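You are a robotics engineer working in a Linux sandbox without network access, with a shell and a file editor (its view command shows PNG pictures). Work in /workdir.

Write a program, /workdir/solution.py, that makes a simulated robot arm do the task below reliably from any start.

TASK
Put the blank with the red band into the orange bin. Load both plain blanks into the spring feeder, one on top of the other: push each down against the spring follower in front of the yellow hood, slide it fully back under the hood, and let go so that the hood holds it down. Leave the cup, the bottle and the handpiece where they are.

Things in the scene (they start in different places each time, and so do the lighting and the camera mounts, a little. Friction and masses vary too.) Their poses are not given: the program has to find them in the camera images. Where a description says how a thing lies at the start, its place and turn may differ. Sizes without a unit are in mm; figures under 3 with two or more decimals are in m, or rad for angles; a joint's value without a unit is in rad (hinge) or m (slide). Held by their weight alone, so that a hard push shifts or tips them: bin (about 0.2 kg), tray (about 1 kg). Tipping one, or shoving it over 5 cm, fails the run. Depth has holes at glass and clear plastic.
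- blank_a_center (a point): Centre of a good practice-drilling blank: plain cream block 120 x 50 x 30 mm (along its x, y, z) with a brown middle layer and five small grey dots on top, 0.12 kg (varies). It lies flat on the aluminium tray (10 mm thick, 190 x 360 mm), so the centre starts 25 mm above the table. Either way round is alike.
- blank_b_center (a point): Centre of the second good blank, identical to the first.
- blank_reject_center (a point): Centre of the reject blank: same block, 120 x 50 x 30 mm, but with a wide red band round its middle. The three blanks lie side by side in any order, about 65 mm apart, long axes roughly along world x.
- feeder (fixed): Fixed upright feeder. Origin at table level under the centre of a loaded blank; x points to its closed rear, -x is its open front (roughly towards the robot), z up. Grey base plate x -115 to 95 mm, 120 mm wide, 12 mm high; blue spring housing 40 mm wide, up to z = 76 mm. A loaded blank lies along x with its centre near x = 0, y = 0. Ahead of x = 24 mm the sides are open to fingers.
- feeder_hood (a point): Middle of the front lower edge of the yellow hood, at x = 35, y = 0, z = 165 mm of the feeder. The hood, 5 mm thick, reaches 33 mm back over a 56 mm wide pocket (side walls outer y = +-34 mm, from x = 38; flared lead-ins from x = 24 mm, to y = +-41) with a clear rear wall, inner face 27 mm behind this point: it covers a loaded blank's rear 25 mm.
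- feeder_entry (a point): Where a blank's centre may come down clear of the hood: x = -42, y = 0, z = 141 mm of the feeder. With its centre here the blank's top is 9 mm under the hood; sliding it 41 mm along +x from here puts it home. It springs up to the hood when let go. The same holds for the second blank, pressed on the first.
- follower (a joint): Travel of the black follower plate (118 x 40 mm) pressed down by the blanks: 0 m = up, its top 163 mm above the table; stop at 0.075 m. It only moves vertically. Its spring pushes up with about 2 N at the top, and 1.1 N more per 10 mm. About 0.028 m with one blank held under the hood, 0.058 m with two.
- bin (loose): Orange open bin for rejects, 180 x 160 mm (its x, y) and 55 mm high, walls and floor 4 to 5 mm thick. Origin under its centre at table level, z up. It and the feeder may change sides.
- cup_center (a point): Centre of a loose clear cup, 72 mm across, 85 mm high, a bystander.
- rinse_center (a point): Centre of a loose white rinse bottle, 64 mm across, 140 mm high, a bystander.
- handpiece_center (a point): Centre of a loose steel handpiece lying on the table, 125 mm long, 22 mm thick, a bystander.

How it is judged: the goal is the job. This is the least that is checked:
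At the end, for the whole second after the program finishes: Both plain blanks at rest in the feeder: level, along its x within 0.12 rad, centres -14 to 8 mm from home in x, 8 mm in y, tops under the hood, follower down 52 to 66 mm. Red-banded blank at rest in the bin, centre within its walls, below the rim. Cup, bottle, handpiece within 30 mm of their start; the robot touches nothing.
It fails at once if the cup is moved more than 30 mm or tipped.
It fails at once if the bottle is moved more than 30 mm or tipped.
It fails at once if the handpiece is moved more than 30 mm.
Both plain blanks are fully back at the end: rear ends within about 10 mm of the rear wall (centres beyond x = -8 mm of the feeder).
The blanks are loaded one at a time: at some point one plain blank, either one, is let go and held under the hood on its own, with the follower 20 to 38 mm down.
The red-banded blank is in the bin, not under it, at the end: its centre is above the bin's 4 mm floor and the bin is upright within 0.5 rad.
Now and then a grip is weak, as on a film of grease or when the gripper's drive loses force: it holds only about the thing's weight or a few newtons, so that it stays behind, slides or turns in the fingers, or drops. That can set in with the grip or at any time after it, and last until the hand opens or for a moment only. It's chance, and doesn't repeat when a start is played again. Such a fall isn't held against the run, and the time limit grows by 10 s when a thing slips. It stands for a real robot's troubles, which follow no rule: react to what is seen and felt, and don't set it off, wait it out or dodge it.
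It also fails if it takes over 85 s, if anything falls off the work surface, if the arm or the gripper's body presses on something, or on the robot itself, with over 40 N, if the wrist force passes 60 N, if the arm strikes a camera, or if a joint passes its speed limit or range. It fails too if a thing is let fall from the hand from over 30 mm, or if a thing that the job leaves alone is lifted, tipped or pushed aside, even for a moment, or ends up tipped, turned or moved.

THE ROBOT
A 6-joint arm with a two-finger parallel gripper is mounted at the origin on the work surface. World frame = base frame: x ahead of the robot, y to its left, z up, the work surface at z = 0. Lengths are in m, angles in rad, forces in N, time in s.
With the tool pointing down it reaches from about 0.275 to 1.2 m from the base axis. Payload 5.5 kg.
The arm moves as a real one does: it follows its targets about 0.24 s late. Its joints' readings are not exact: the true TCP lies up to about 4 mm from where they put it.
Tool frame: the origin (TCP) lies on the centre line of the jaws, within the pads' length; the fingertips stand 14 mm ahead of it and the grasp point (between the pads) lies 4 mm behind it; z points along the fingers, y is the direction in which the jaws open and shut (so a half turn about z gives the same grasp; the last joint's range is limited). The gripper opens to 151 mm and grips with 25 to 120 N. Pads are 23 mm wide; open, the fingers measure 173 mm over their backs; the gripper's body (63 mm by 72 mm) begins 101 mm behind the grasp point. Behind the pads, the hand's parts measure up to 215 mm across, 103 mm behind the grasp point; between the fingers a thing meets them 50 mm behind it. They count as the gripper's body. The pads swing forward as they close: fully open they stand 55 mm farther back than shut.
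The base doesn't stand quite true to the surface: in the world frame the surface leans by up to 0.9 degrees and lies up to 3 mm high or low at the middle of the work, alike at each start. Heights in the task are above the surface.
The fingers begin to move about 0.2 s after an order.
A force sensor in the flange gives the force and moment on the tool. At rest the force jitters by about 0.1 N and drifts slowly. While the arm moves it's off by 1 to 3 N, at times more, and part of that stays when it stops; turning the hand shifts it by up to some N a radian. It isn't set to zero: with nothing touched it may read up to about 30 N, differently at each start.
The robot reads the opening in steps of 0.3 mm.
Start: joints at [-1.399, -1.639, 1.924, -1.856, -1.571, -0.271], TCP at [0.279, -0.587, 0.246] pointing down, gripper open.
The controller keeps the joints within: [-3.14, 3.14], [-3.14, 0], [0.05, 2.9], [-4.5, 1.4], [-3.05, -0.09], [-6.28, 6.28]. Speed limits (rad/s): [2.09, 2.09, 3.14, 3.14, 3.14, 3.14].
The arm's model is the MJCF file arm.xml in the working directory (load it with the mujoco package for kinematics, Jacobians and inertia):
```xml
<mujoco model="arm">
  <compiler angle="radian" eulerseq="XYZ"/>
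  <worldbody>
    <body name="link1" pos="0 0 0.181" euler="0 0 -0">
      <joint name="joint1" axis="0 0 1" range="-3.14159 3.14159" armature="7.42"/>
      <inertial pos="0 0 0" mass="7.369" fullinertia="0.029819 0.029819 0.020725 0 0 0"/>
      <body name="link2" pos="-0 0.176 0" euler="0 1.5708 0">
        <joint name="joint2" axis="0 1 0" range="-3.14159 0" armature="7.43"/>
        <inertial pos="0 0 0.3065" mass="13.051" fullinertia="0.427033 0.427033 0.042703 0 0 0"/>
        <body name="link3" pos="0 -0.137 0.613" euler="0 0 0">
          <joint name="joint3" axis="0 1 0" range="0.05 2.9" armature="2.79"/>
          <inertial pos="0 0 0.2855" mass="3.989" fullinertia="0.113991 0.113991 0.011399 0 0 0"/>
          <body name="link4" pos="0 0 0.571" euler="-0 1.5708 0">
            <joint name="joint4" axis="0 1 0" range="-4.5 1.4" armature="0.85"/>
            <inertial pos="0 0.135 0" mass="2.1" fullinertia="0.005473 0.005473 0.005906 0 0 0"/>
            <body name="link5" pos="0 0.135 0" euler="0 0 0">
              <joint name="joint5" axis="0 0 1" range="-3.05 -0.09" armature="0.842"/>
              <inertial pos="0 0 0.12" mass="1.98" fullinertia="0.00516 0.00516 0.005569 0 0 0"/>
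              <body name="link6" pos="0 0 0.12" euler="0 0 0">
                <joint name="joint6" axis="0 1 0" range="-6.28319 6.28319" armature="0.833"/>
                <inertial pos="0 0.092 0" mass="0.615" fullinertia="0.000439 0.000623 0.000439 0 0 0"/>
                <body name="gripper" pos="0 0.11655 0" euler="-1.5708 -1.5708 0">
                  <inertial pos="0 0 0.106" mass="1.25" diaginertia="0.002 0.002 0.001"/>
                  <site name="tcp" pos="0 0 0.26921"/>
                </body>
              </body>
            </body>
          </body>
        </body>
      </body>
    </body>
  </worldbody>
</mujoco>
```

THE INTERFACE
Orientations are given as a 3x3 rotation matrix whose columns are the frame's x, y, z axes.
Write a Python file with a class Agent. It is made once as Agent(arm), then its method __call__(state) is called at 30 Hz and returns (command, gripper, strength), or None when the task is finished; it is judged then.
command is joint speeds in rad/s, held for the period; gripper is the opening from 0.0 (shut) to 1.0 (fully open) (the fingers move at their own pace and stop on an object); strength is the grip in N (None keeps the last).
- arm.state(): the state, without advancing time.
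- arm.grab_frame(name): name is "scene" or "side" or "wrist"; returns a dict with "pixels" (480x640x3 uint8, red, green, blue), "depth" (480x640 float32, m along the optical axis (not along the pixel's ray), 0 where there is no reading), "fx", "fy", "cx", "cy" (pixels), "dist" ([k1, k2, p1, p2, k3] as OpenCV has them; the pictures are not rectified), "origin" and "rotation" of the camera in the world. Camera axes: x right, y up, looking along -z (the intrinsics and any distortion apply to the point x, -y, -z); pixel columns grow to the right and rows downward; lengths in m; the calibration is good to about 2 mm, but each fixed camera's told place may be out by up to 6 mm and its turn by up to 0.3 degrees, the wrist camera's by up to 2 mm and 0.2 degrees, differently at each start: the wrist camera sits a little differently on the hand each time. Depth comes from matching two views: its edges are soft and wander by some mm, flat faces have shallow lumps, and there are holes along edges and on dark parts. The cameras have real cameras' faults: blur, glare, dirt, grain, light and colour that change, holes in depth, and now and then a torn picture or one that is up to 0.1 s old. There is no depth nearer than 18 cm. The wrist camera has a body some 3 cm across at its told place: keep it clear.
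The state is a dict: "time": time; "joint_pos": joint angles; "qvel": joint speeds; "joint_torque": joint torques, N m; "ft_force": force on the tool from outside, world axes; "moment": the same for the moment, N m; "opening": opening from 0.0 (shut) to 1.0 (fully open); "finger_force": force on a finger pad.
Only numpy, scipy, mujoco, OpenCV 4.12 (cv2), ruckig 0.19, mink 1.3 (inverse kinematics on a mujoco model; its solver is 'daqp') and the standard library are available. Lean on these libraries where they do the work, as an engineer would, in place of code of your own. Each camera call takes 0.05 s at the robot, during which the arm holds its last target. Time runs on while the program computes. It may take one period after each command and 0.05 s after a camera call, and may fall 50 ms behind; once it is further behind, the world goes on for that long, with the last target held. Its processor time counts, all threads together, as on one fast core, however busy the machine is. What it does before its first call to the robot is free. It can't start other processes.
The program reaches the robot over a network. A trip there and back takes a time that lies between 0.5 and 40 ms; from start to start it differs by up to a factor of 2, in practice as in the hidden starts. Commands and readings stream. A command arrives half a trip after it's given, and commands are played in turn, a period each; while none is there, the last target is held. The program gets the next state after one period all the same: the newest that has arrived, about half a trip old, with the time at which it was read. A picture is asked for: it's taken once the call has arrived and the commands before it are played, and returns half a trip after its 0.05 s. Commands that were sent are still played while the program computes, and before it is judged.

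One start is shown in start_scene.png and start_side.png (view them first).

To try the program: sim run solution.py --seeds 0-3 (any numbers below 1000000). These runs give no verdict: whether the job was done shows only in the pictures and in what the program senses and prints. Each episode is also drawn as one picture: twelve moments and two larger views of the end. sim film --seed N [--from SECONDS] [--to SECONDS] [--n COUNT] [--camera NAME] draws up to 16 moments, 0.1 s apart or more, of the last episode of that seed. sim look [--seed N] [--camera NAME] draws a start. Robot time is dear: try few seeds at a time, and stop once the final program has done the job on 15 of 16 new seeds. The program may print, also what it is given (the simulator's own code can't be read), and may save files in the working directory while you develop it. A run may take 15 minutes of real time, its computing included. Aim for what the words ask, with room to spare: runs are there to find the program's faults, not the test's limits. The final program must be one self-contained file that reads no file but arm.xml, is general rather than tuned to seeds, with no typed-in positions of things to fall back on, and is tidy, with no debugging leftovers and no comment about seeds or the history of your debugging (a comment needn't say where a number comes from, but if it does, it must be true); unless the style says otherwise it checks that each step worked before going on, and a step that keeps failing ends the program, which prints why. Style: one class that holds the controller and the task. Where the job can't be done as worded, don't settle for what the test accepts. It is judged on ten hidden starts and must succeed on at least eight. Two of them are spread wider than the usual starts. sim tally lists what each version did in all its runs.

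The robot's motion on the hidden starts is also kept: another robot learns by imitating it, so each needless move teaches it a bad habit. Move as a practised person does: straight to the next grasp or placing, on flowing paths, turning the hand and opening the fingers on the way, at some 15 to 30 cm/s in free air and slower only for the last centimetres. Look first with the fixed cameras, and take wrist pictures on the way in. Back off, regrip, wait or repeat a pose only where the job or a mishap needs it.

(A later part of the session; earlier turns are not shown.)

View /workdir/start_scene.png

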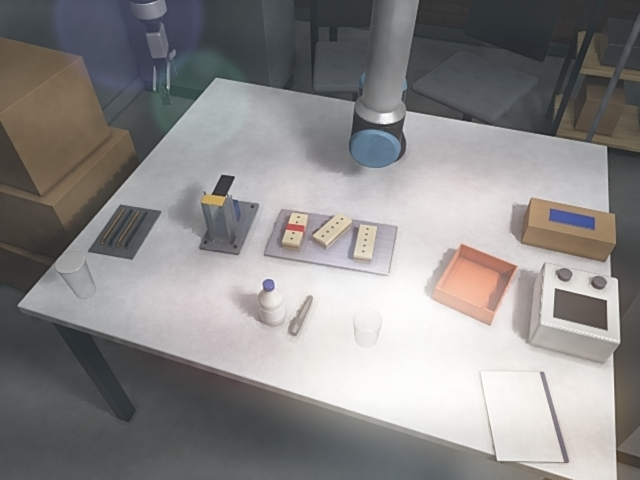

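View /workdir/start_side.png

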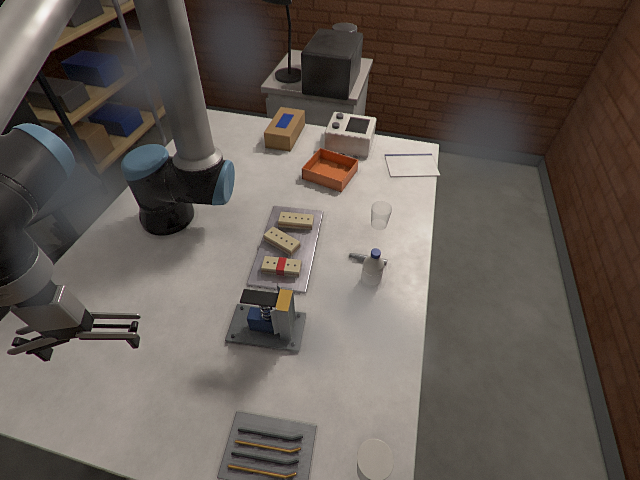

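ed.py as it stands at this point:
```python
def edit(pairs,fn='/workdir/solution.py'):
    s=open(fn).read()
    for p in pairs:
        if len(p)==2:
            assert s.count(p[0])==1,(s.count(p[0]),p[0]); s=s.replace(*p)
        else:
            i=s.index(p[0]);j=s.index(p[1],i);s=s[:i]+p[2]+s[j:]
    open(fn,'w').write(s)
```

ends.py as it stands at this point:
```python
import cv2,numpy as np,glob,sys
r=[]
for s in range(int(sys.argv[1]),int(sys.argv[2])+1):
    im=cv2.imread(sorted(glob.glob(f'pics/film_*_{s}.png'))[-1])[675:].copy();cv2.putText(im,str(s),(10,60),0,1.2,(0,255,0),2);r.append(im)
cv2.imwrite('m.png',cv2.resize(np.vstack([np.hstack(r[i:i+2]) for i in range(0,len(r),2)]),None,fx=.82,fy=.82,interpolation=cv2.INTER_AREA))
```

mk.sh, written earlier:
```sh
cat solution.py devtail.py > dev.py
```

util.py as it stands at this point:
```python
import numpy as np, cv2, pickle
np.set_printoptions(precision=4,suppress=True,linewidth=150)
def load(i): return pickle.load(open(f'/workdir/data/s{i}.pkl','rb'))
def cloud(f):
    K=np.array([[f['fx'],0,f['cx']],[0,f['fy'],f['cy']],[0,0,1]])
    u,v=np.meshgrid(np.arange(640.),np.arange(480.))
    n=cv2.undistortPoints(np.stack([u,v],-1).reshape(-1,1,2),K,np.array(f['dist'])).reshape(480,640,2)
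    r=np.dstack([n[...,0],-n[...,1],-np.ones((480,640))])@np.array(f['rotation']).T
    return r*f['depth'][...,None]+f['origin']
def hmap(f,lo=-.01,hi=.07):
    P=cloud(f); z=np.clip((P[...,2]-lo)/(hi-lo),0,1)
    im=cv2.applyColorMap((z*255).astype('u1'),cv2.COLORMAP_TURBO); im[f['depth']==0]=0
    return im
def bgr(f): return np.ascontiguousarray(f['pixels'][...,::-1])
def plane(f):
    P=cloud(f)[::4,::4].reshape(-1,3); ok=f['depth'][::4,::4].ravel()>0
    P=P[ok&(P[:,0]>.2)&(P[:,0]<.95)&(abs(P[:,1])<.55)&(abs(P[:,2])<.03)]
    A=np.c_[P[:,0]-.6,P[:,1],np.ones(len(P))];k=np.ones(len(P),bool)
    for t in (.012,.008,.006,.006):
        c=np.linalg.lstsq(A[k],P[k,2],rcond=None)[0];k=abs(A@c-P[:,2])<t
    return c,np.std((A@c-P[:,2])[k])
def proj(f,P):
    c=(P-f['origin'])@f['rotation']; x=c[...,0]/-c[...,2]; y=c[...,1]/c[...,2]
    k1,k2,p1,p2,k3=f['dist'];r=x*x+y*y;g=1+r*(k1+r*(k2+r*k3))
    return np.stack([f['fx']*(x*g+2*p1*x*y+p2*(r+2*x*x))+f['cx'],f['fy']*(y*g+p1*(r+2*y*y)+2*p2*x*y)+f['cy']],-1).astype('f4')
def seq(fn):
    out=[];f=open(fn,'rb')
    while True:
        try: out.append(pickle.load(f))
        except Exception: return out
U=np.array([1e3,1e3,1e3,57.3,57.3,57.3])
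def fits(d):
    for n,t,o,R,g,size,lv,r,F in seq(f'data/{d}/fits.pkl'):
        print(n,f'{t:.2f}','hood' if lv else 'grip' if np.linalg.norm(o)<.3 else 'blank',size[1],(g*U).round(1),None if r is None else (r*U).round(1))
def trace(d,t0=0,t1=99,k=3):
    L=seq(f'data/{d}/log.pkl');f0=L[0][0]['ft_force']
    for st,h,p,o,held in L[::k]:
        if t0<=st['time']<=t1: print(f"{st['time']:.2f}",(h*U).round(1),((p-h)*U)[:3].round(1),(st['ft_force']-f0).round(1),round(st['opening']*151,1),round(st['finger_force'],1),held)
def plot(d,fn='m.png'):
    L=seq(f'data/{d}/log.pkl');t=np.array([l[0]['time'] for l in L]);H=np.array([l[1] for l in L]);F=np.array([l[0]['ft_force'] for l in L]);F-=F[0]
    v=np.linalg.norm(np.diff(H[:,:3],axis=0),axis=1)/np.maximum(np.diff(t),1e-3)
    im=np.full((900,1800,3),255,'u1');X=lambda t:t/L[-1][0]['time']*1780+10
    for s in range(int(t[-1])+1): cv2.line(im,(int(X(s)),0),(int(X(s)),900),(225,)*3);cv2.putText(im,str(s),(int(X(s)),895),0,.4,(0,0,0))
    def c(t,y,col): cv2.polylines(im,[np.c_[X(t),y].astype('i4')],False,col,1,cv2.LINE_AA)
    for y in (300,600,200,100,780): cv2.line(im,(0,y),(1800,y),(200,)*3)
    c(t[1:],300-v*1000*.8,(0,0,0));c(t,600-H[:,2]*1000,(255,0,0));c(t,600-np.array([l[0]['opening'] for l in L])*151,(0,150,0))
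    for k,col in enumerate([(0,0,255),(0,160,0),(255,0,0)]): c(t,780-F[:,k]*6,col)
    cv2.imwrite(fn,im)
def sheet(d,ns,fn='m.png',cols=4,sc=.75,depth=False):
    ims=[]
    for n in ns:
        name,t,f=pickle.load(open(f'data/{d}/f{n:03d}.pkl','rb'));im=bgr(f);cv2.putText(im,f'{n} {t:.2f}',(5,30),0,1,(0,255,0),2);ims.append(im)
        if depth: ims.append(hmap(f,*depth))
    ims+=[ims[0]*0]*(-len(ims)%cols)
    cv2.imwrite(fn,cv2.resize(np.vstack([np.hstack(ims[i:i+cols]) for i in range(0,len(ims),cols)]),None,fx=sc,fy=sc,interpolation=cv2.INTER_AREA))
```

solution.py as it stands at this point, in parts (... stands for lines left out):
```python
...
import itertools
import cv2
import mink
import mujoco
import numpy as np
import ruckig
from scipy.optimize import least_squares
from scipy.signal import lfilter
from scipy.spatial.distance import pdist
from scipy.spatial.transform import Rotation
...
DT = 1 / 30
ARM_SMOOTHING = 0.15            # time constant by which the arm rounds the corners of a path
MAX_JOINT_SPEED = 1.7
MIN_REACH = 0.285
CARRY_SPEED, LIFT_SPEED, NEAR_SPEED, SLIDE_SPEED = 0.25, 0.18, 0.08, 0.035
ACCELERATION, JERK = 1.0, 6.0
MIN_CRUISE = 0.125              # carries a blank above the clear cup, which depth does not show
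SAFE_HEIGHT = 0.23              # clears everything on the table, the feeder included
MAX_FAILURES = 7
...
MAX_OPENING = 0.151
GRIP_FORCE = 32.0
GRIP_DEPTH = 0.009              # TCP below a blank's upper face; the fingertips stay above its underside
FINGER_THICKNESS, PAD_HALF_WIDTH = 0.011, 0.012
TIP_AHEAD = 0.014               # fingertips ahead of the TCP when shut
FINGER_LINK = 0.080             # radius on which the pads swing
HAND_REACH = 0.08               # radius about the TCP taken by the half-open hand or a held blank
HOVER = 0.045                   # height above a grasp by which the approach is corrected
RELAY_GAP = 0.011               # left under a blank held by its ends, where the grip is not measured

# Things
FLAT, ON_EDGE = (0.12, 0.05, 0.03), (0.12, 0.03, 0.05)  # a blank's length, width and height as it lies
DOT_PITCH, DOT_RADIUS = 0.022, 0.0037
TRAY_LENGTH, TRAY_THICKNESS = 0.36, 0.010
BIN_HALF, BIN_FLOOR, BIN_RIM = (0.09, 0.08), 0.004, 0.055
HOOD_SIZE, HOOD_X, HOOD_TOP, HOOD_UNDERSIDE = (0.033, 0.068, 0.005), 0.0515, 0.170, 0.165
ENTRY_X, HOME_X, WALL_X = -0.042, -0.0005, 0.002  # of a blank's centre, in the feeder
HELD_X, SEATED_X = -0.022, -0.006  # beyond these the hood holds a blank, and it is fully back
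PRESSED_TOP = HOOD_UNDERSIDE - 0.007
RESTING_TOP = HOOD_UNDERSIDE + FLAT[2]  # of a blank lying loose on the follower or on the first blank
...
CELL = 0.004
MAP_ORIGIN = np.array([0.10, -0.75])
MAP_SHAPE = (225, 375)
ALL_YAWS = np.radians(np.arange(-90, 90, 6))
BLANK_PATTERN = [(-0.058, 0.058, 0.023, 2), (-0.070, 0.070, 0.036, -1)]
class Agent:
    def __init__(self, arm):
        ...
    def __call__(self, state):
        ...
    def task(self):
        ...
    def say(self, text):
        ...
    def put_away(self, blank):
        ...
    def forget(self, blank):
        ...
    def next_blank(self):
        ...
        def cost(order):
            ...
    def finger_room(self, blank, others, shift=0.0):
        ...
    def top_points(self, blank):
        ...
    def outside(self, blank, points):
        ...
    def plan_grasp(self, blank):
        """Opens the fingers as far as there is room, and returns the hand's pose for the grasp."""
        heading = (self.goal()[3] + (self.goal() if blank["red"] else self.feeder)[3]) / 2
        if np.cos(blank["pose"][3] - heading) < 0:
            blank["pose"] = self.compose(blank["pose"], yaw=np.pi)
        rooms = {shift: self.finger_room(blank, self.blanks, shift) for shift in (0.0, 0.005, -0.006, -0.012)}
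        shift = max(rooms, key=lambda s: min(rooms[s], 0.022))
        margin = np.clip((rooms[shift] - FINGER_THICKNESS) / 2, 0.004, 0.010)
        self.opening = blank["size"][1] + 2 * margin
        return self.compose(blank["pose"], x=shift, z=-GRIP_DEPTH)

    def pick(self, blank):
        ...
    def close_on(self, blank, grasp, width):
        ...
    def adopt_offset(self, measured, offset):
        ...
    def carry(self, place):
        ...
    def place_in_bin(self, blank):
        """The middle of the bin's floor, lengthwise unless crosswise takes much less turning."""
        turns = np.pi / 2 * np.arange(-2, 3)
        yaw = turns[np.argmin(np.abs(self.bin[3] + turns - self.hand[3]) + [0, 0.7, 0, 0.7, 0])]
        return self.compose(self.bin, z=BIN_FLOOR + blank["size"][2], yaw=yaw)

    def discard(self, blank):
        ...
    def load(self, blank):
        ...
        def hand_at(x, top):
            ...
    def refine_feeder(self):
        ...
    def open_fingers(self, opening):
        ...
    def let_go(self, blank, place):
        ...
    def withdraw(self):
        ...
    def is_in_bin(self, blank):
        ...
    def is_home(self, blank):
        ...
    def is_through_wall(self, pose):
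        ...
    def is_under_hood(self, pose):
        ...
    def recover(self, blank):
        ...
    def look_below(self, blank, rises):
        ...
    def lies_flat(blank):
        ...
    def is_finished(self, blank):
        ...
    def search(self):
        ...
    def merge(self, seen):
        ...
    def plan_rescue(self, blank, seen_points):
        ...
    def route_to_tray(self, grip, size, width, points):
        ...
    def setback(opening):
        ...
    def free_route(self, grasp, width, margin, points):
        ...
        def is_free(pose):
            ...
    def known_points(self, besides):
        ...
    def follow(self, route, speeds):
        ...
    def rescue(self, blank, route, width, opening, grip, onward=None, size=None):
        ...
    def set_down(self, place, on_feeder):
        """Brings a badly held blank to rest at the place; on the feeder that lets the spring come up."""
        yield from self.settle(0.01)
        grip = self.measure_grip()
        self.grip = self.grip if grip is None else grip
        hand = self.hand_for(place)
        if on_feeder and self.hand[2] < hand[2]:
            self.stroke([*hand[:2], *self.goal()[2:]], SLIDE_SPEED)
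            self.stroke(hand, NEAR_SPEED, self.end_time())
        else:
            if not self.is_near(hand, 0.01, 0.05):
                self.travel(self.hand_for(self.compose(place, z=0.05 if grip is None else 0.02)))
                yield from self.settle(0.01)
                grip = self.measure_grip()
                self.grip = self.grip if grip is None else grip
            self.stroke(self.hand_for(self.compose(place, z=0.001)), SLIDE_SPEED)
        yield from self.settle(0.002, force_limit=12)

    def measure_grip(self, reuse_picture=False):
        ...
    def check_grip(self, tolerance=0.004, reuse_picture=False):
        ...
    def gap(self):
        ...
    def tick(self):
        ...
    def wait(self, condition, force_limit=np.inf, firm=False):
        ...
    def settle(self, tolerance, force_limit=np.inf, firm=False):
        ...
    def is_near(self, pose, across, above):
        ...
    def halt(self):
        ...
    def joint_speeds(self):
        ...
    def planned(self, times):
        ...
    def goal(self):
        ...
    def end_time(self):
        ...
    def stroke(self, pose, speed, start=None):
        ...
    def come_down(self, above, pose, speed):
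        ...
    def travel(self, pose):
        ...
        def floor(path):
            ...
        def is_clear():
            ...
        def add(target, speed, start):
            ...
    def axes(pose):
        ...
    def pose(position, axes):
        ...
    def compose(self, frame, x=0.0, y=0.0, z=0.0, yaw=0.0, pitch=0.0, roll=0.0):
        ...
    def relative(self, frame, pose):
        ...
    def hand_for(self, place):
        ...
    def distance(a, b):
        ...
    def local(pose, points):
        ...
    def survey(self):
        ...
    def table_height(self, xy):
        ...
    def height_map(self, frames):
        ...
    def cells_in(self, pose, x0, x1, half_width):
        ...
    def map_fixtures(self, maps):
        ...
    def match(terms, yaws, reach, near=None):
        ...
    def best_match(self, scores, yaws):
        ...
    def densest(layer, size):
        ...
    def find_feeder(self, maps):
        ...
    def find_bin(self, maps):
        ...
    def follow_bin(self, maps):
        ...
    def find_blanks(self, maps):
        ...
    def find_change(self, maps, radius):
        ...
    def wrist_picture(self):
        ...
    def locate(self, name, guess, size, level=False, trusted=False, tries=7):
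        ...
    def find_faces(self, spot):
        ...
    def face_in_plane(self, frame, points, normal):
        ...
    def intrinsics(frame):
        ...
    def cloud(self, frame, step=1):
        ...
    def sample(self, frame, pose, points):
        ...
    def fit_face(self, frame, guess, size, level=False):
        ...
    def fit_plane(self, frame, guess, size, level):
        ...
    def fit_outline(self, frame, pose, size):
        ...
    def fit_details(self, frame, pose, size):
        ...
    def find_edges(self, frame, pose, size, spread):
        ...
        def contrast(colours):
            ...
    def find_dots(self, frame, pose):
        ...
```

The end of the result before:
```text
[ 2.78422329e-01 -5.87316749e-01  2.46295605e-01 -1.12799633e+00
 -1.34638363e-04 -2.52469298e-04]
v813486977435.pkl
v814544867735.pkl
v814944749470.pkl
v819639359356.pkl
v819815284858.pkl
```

```bash
cd /workdir && cp solution.py prev_solution.bak && python - <<'E'
from ed import edit
edit([('''        heading = (self.goal()[3] + (self.goal() if blank["red"] else self.feeder)[3]) / 2
''','''        heading = (self.goal()[3] + (0.0 if blank["red"] else self.feeder[3])) / 2
'''),
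('''        """The middle of the bin's floor, lengthwise unless crosswise takes much less turning."""
        turns = np.pi / 2 * np.arange(-2, 3)
        yaw = turns[np.argmin(np.abs(self.bin[3] + turns - self.hand[3]) + [0, 0.7, 0, 0.7, 0])]
        return self.compose(self.bin, z=BIN_FLOOR + blank["size"][2], yaw=yaw)
''','''        """The middle of the bin's floor, lengthwise unless crosswise takes much less turning, there and back."""
        turns = np.pi / 2 * np.arange(-2, 3)
        yaws = self.bin[3] + turns
        cost = np.abs(yaws - self.hand[3]) + 0.5 * np.abs(yaws) + [0, 1, 0, 1, 0]
        return self.compose(self.bin, z=BIN_FLOOR + blank["size"][2], yaw=turns[np.argmin(cost)])
''')])
E
diff prev_solution.bak solution.py; sh mk.sh; sim run dev.py --seeds 203; d=$(ls -td data/r* | head -1); echo $d; python -c "
from util import *
d='$d'.split('/')[1]
fits(d)
L=seq(f'data/{d}/log.pkl')
print([ (round(l[0]['time'],1),round(l[1][3],2)) for l in L[::30]])"
```

```text
186c186
<         heading = (self.goal()[3] + (self.goal() if blank["red"] else self.feeder)[3]) / 2
---
>         heading = (self.goal()[3] + (0.0 if blank["red"] else self.feeder[3])) / 2
240c240
<         """The middle of the bin's floor, lengthwise unless crosswise takes much less turning."""
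---
>         """The middle of the bin's floor, lengthwise unless crosswise takes much less turning, there and back."""
242,243c242,244
<         yaw = turns[np.argmin(np.abs(self.bin[3] + turns - self.hand[3]) + [0, 0.7, 0, 0.7, 0])]
<         return self.compose(self.bin, z=BIN_FLOOR + blank["size"][2], yaw=yaw)
---
>         yaws = self.bin[3] + turns
>         cost = np.abs(yaws - self.hand[3]) + 0.5 * np.abs(yaws) + [0, 1, 0, 1, 0]
>         return self.compose(self.bin, z=BIN_FLOOR + blank["size"][2], yaw=turns[np.argmin(cost)])
seed 203: ran (32.45 s, 0.53 s of it while the program computed)
  peaks (forces smoothed over 0.04 s; joint_speed as a share of its limit): {'wrist_N': 7.87, 'joint_speed': 0.32}
  printed:
    /workdir/data/r140252244
     10.2 s: left red at [0.1, 0.0, 34.3, -0.1, -0.2, -0.4]
     20.6 s: left plain at [-0.3, -0.5, 165.1, -0.2, -0.4, 0.0]
     30.6 s: left plain at [-0.2, -0.6, 165.0, -0.3, -0.0, -0.2]
     30.6 s: done: the reject is in the bin and both plain blanks are in the feeder
seed 203 drawn, picture: /workdir/pics/film_75_203.png
1 run
data/r140252244
4 4.19 blank 0.05 [612. 106.  39.  42.   0.   0.] [612.1 107.   35.7  43.6  -0.1  -0.1]
5 4.37 blank 0.05 [612. 106.  39.  42.   0.   0.] [612.4 106.9  35.6  43.6  -0.1   0. ]
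6 6.50 grip 0.05 [-0.  0.  9.  0.  0.  0.] [ 0.2 -0.1  8.5  0.3  0.5 -0.4]
7 8.47 grip 0.05 [ 0.2 -0.1  8.5  0.3  0.5 -0.4] [ 0.3 -0.2  8.5 -0.1  0.4 -0.3]
8 10.07 blank 0.05 [436.4 438.9  28.7  -6.    0.    0. ] [436.5 439.   29.1  -6.1  -0.2  -0.4]
9 11.65 blank 0.05 [600.4 218.9  35.6  12.    0.    0. ] [600.4 216.7  35.6  17.9  -0.4  -0.3]
10 11.82 blank 0.05 [600.4 218.9  35.6  12.    0.    0. ] [600.1 216.5  35.6  18.2  -0.3  -0.2]
11 14.16 grip 0.05 [-0.  0.  9.  0.  0.  0.] [-0.4 -0.1  8.3 -0.  -0.  -0.1]
12 16.62 hood 0.068 [ 534.7 -314.3  164.2   12.     0.     0. ] [ 537.4 -320.5  163.9    9.6    0.     0. ]
13 16.79 hood 0.068 [ 534.7 -314.3  164.2   12.     0.     0. ] [ 537.3 -320.3  163.9    9.5    0.     0. ]
13 16.90 grip 0.05 [-0.4 -0.1  8.3 -0.  -0.  -0.1] [-0.3  0.   8.3  0.1  0.1 -0.1]
14 17.57 grip 0.05 [-0.3  0.   8.3  0.1  0.1 -0.1] [-0.4  0.   8.2 -0.  -0.1 -0. ]
14 17.67 hood 0.068 [ 537.3 -320.3  163.9    9.5    0.     0. ] [ 537.5 -321.4  163.8    9.6    0.     0. ]
15 18.10 grip 0.05 [-0.4  0.   8.2 -0.  -0.1 -0. ] [-0.4  0.1  8.3 -0.  -0.1 -0. ]
16 20.51 blank 0.05 [ 486.2 -330.   158.9    9.6    0.     0. ] [ 486.5 -330.4  159.1    9.4   -0.4    0. ]
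17 22.48 blank 0.05 [664.4  -5.1  35.8  54.    0.    0. ] [662.6  -7.1  35.5  45.7  -0.2  -0.5]
18 22.65 blank 0.05 [664.4  -5.1  35.8  54.    0.    0. ] [662.7  -7.3  35.4  45.4  -0.1  -0.3]
19 25.05 grip 0.05 [ 0. -0.  9. -0.  0. -0.] [ 0.1 -0.1  8.4  0.4  0.   0.1]
20 26.82 hood 0.068 [ 537.5 -321.4  163.9    9.6    0.     0. ] [ 537.3 -320.7  164.     9.4    0.     0. ]
20 26.93 grip 0.05 [ 0.1 -0.1  8.4  0.4  0.   0.1] [0.1 0.  8.4 0.2 0.  0.1]
21 27.52 grip 0.05 [0.1 0.  8.4 0.2 0.  0.1] [-0.   0.   8.4  0.1 -0.1 -0. ]
21 27.62 hood 0.068 [ 537.3 -320.7  164.     9.4    0.     0. ] [ 537.5 -321.5  163.8    9.6    0.     0. ]
22 28.06 grip 0.05 [-0.   0.   8.4  0.1 -0.1 -0. ] [-0.1  0.   8.4  0.1 -0.2  0.1]
23 30.47 blank 0.05 [ 486.2 -330.1  159.     9.6    0.     0. ] [ 486.6 -330.7  159.     9.3   -0.    -0.2]
[(0.0, np.float64(-1.13)), (1.7, np.float64(-0.8)), (2.7, np.float64(-0.2)), (3.7, np.float64(0.41)), (4.9, np.float64(0.75)), (5.9, np.float64(0.76)), (6.9, np.float64(0.63)), (7.9, np.float64(0.06)), (9.0, np.float64(-0.1)), (10.0, np.float64(-0.1)), (11.1, np.float64(0.02)), (12.2, np.float64(0.22)), (13.2, np.float64(0.32)), (14.3, np.float64(0.32)), (15.3, np.float64(0.28)), (16.3, np.float64(0.23)), (17.4, np.float64(0.18)), (18.6, np.float64(0.17)), (19.6, np.float64(0.17)), (20.6, np.float64(0.17)), (21.6, np.float64(0.47)), (22.8, np.float64(0.94)), (23.8, np.float64(0.79)), (24.8, np.float64(0.79)), (25.9, np.float64(0.56)), (26.9, np.float64(0.18)), (28.0, np.float64(0.16)), (29.1, np.float64(0.16)), (30.1, np.float64(0.16)), (31.1, np.float64(0.16))]
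```

```bash
cd /workdir && sim run solution.py --seeds 208-215 && python ends.py 208 215
```

```text
seed 208: ran (29.92 s, 0.56 s of it while the program computed)
  peaks (forces smoothed over 0.04 s; joint_speed as a share of its limit): {'wrist_N': 11.17, 'joint_speed': 0.28}
  printed:
     28.0 s: done: the reject is in the bin and both plain blanks are in the feeder
seed 209: ran (33.49 s, 0.55 s of it while the program computed)
  peaks (forces smoothed over 0.04 s; joint_speed as a share of its limit): {'wrist_N': 10.67, 'joint_speed': 0.26}
  printed:
     15.4 s: the grip has gone weak
     31.6 s: done: the reject is in the bin and both plain blanks are in the feeder
seed 210: ran (32.9 s, 0.55 s of it while the program computed)
  peaks (forces smoothed over 0.04 s; joint_speed as a share of its limit): {'wrist_N': 10.62, 'joint_speed': 0.3}
  printed:
     23.3 s: the grip has gone weak
     31.0 s: done: the reject is in the bin and both plain blanks are in the feeder
seed 211: ran (33.44 s, 0.56 s of it while the program computed)
  peaks (forces smoothed over 0.04 s; joint_speed as a share of its limit): {'wrist_N': 9.54, 'joint_speed': 0.23}
  printed:
      5.4 s: the grip has gone weak
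     24.1 s: the grip has gone weak
     31.6 s: done: the reject is in the bin and both plain blanks are in the feeder
seed 212: ran (33.22 s, 0.54 s of it while the program computed)
  peaks (forces smoothed over 0.04 s; joint_speed as a share of its limit): {'wrist_N': 31.97, 'joint_speed': 0.31}
  printed:
      5.9 s: the grip has gone weak
      6.9 s: the hand met 16 N of resistance
     31.3 s: done: the reject is in the bin and both plain blanks are in the feeder
seed 213: ran (30.83 s, 0.53 s of it while the program computed)
  peaks (forces smoothed over 0.04 s; joint_speed as a share of its limit): {'wrist_N': 10.2, 'joint_speed': 0.25}
  printed:
     28.9 s: done: the reject is in the bin and both plain blanks are in the feeder
seed 214: ran (29.75 s, 0.54 s of it while the program computed)
  peaks (forces smoothed over 0.04 s; joint_speed as a share of its limit): {'wrist_N': 9.6, 'joint_speed': 0.25}
  printed:
     27.9 s: done: the reject is in the bin and both plain blanks are in the feeder
seed 215: ran (34.11 s, 0.57 s of it while the program computed)
  peaks (forces smoothed over 0.04 s; joint_speed as a share of its limit): {'wrist_N': 11.01, 'joint_speed': 0.27}
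  printed:
     13.5 s: the grip has gone weak
     32.2 s: done: the reject is in the bin and both plain blanks are in the feeder
seed 208 drawn, picture: /workdir/pics/film_83_208.png
seed 209 drawn, picture: /workdir/pics/film_83_209.png
seed 210 drawn, picture: /workdir/pics/film_83_210.png
seed 211 drawn, picture: /workdir/pics/film_83_211.png
seed 212 drawn, picture: /workdir/pics/film_83_212.png
seed 213 drawn, picture: /workdir/pics/film_83_213.png
seed 214 drawn, picture: /workdir/pics/film_83_214.png
seed 215 drawn, picture: /workdir/pics/film_83_215.png
8 run
```

View /workdir/m.png

```bash
cd /workdir && sim film --seed 212 --from 5 --to 9.5 --n 16 --camera wrist;  sim film --seed 212 --from 5.4 --to 8 --n 12 --camera side
```

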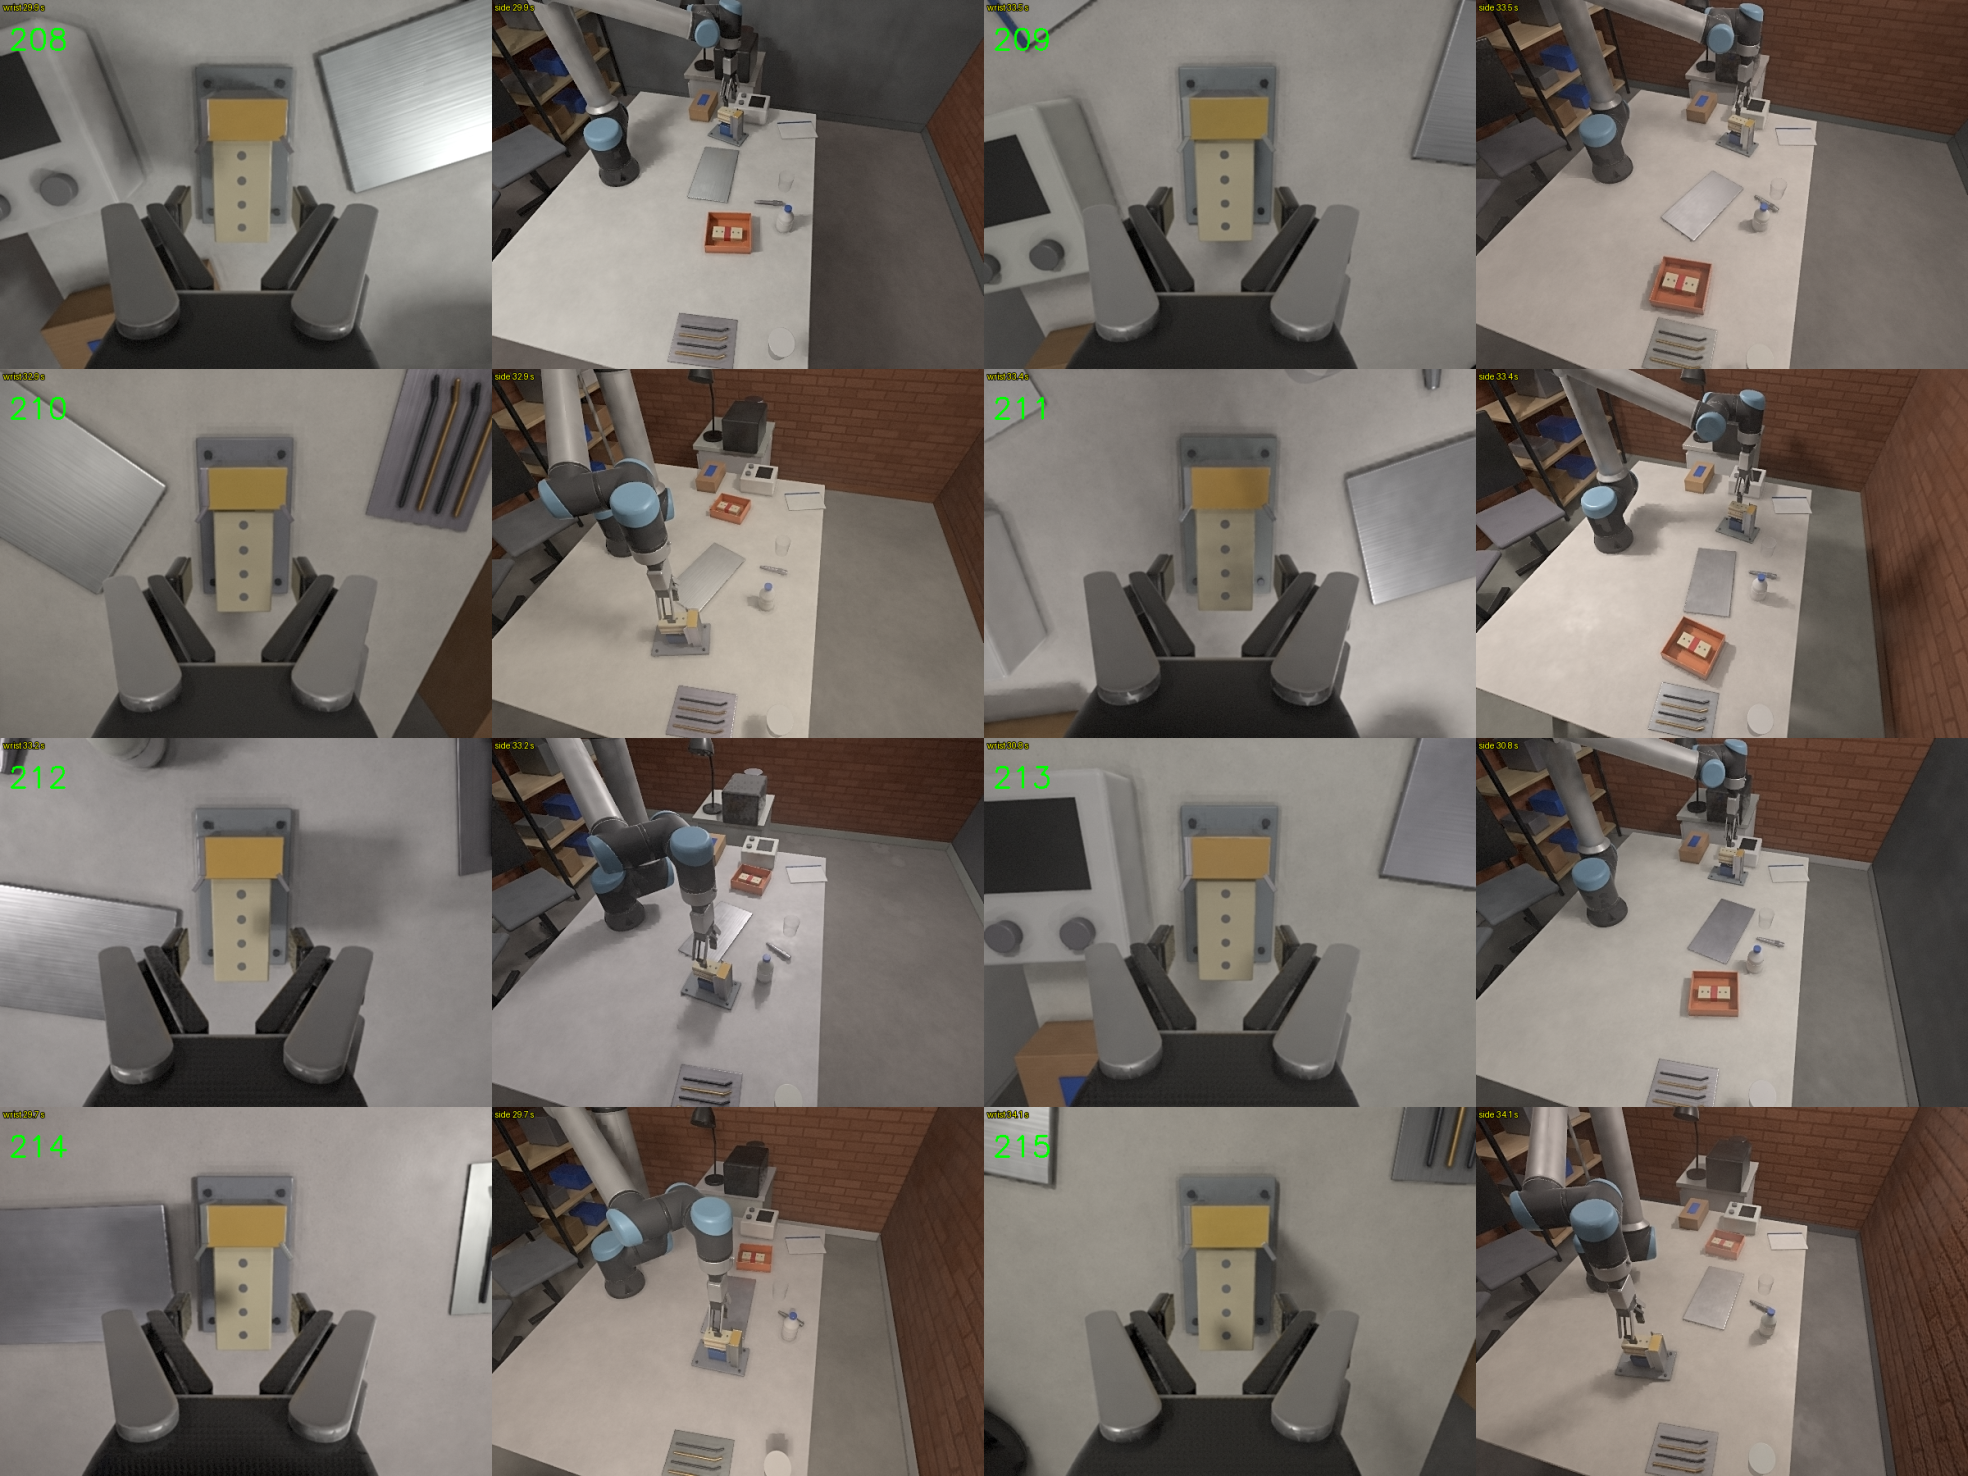

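```text
picture: /workdir/pics/part_7_212.png
picture: /workdir/pics/part_8_212.png
```

View /workdir/pics/part_7_212.png

View /workdir/pics/part_8_212.png

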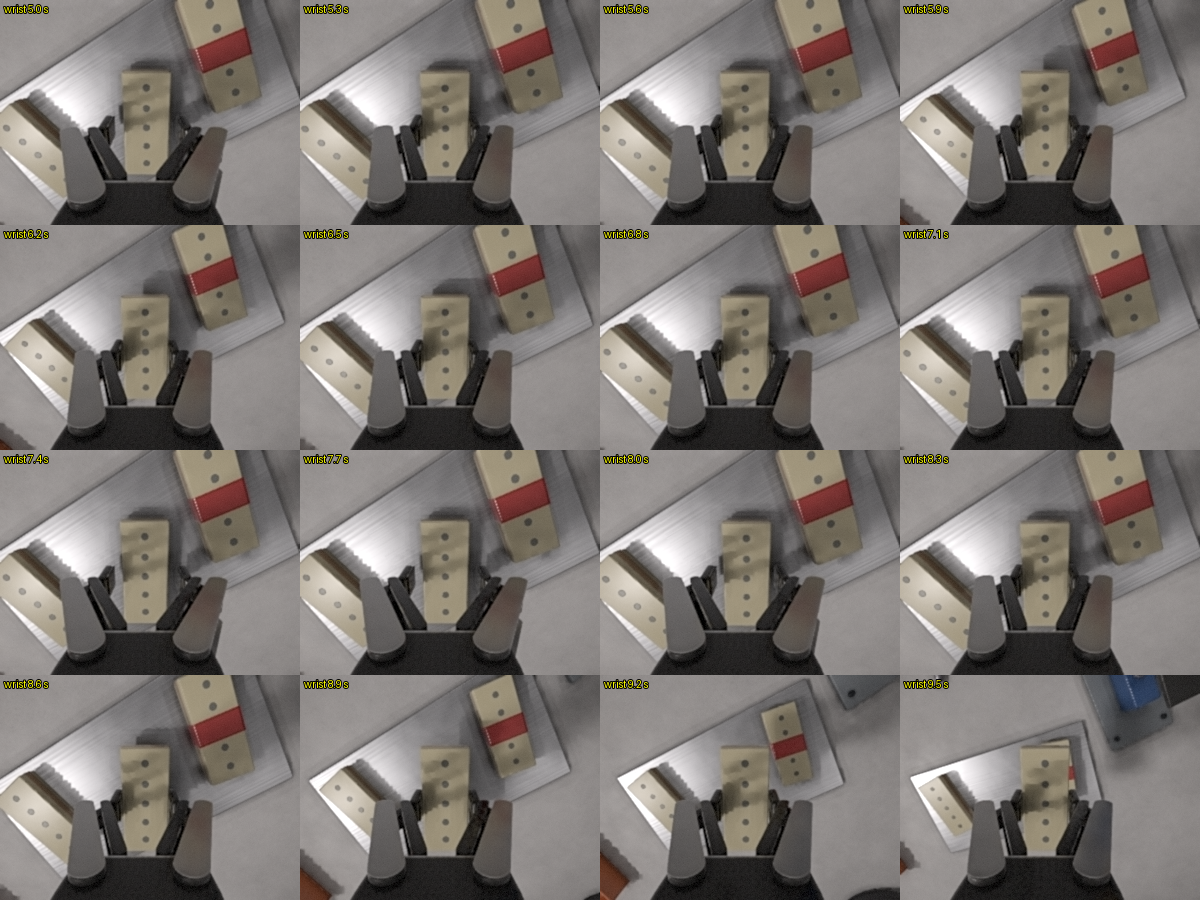

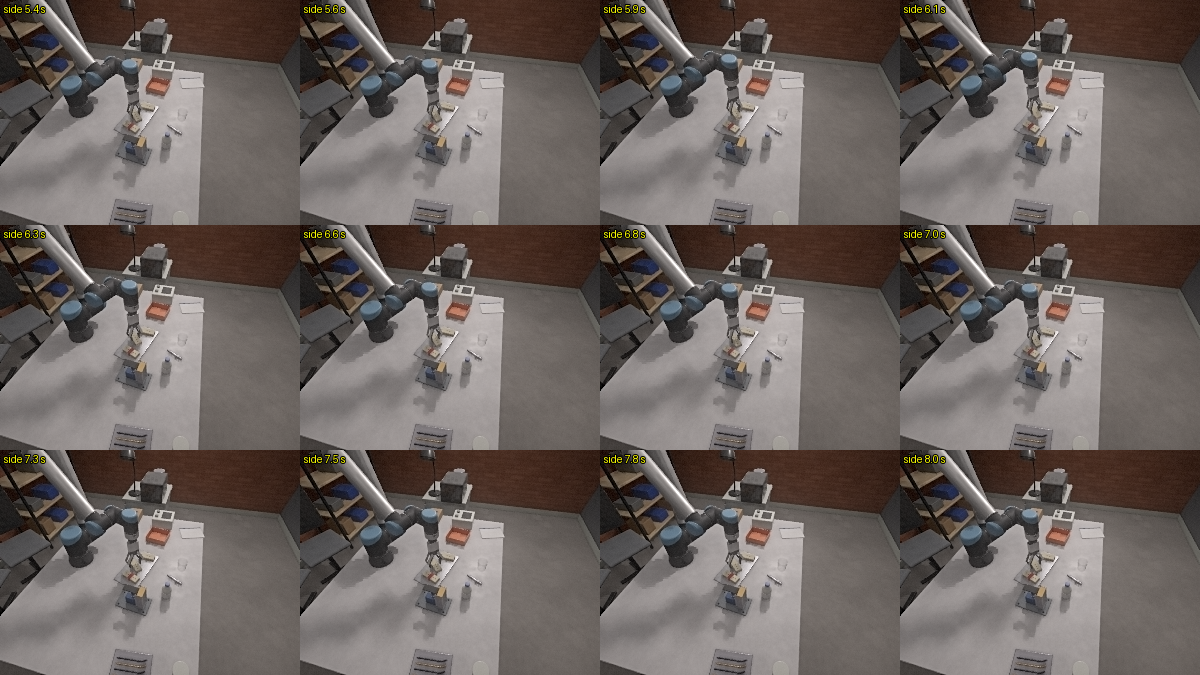

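```bash
cd /workdir && python - <<'E'
from ed import edit
edit([('''RELAY_GAP = 0.011 ''','''SET_DOWN_GAP = 0.004            # left under a badly held blank, which may slide on as it is lowered
RELAY_GAP = 0.011 '''),
('''            self.stroke(self.hand_for(self.compose(place, z=0.001)), SLIDE_SPEED)
''','''            self.stroke(self.hand_for(self.compose(place, z=0.001 if on_feeder else SET_DOWN_GAP)), SLIDE_SPEED)
''')])
E
diff prev_solution.bak solution.py; cat mkinj.sh; cat inj.py; cat edge.py
```

```text
42a43
> SET_DOWN_GAP = 0.004            # left under a badly held blank, which may slide on as it is lowered
186c187
<         heading = (self.goal()[3] + (self.goal() if blank["red"] else self.feeder)[3]) / 2
---
>         heading = (self.goal()[3] + (0.0 if blank["red"] else self.feeder[3])) / 2
240c241
<         """The middle of the bin's floor, lengthwise unless crosswise takes much less turning."""
---
>         """The middle of the bin's floor, lengthwise unless crosswise takes much less turning, there and back."""
242,243c243,245
<         yaw = turns[np.argmin(np.abs(self.bin[3] + turns - self.hand[3]) + [0, 0.7, 0, 0.7, 0])]
<         return self.compose(self.bin, z=BIN_FLOOR + blank["size"][2], yaw=yaw)
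---
>         yaws = self.bin[3] + turns
>         cost = np.abs(yaws - self.hand[3]) + 0.5 * np.abs(yaws) + [0, 1, 0, 1, 0]
>         return self.compose(self.bin, z=BIN_FLOOR + blank["size"][2], yaw=turns[np.argmin(cost)])
558c560
<             self.stroke(self.hand_for(self.compose(place, z=0.001)), SLIDE_SPEED)
---
>             self.stroke(self.hand_for(self.compose(place, z=0.001 if on_feeder else SET_DOWN_GAP)), SLIDE_SPEED)
mkinj () 
{ 
    ( cat solution.py devtail.py;
    echo "PLAN=$2";
    cat inj.py ) > $1
}

_Dev=Agent
class Agent(_Dev):
    """development only: lets go of the blank at chosen moments"""
    def __init__(s,arm): super().__init__(arm); s.todo=list(PLAN); s.until=-1
    def __call__(s,st):
        r=super().__call__(st)
        if r is None: return r
        if s.todo and s.held is not None and s.clock>s.until+1:
            f=s.relative(s.feeder,s.hand); d=np.linalg.norm((s.hand-s.held['pose'])[:2]); red=s.held['red']
            if eval(s.todo[0]): s.say('INJECT '+s.todo.pop(0)); s.until=s.clock+.2
        return (r[0],.062/.151,r[2]) if s.clock<s.until else r

_Dev=Agent
class Agent(_Dev):
    once=True
    def put_away(s,blank):
        if s.once and not blank['red']:
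            s.once=False
            above=s.compose(s.plan_grasp(blank),z=HOVER);s.travel(above);yield from s.settle(.003)
            g=blank['pose'];blank['pose']=yield from s.locate('b',g,FLAT)
            if s.offset is None: s.adopt_offset(blank,blank['pose'][:3]-g[:3])
            c=s.compose(blank['pose'],z=-.015)
            gr=s.compose(s.compose(c,yaw=np.pi/2,pitch=.78),z=.002+TIP_AHEAD-s.setback(.12))
            pl=s.compose(s.compose(s.compose(c,z=.012),yaw=np.pi/2,pitch=-.78),z=.002+TIP_AHEAD-s.setback(.12))
            def rt(p): a=s.compose(p,z=.05);return [np.r_[a[:2],.2,a[3:]],a,p]
            s.stroke(s.goal()+[0,0,.1,0,0,0],.2)
            yield from s.rescue(blank,rt(gr),.12,.138,s.relative(gr,blank['pose']),rt(pl),FLAT)
            s.mishap_at=s.hand[:2];s.forget(blank);s.say('INJECT on edge');return
        yield from super().put_away(blank)
```

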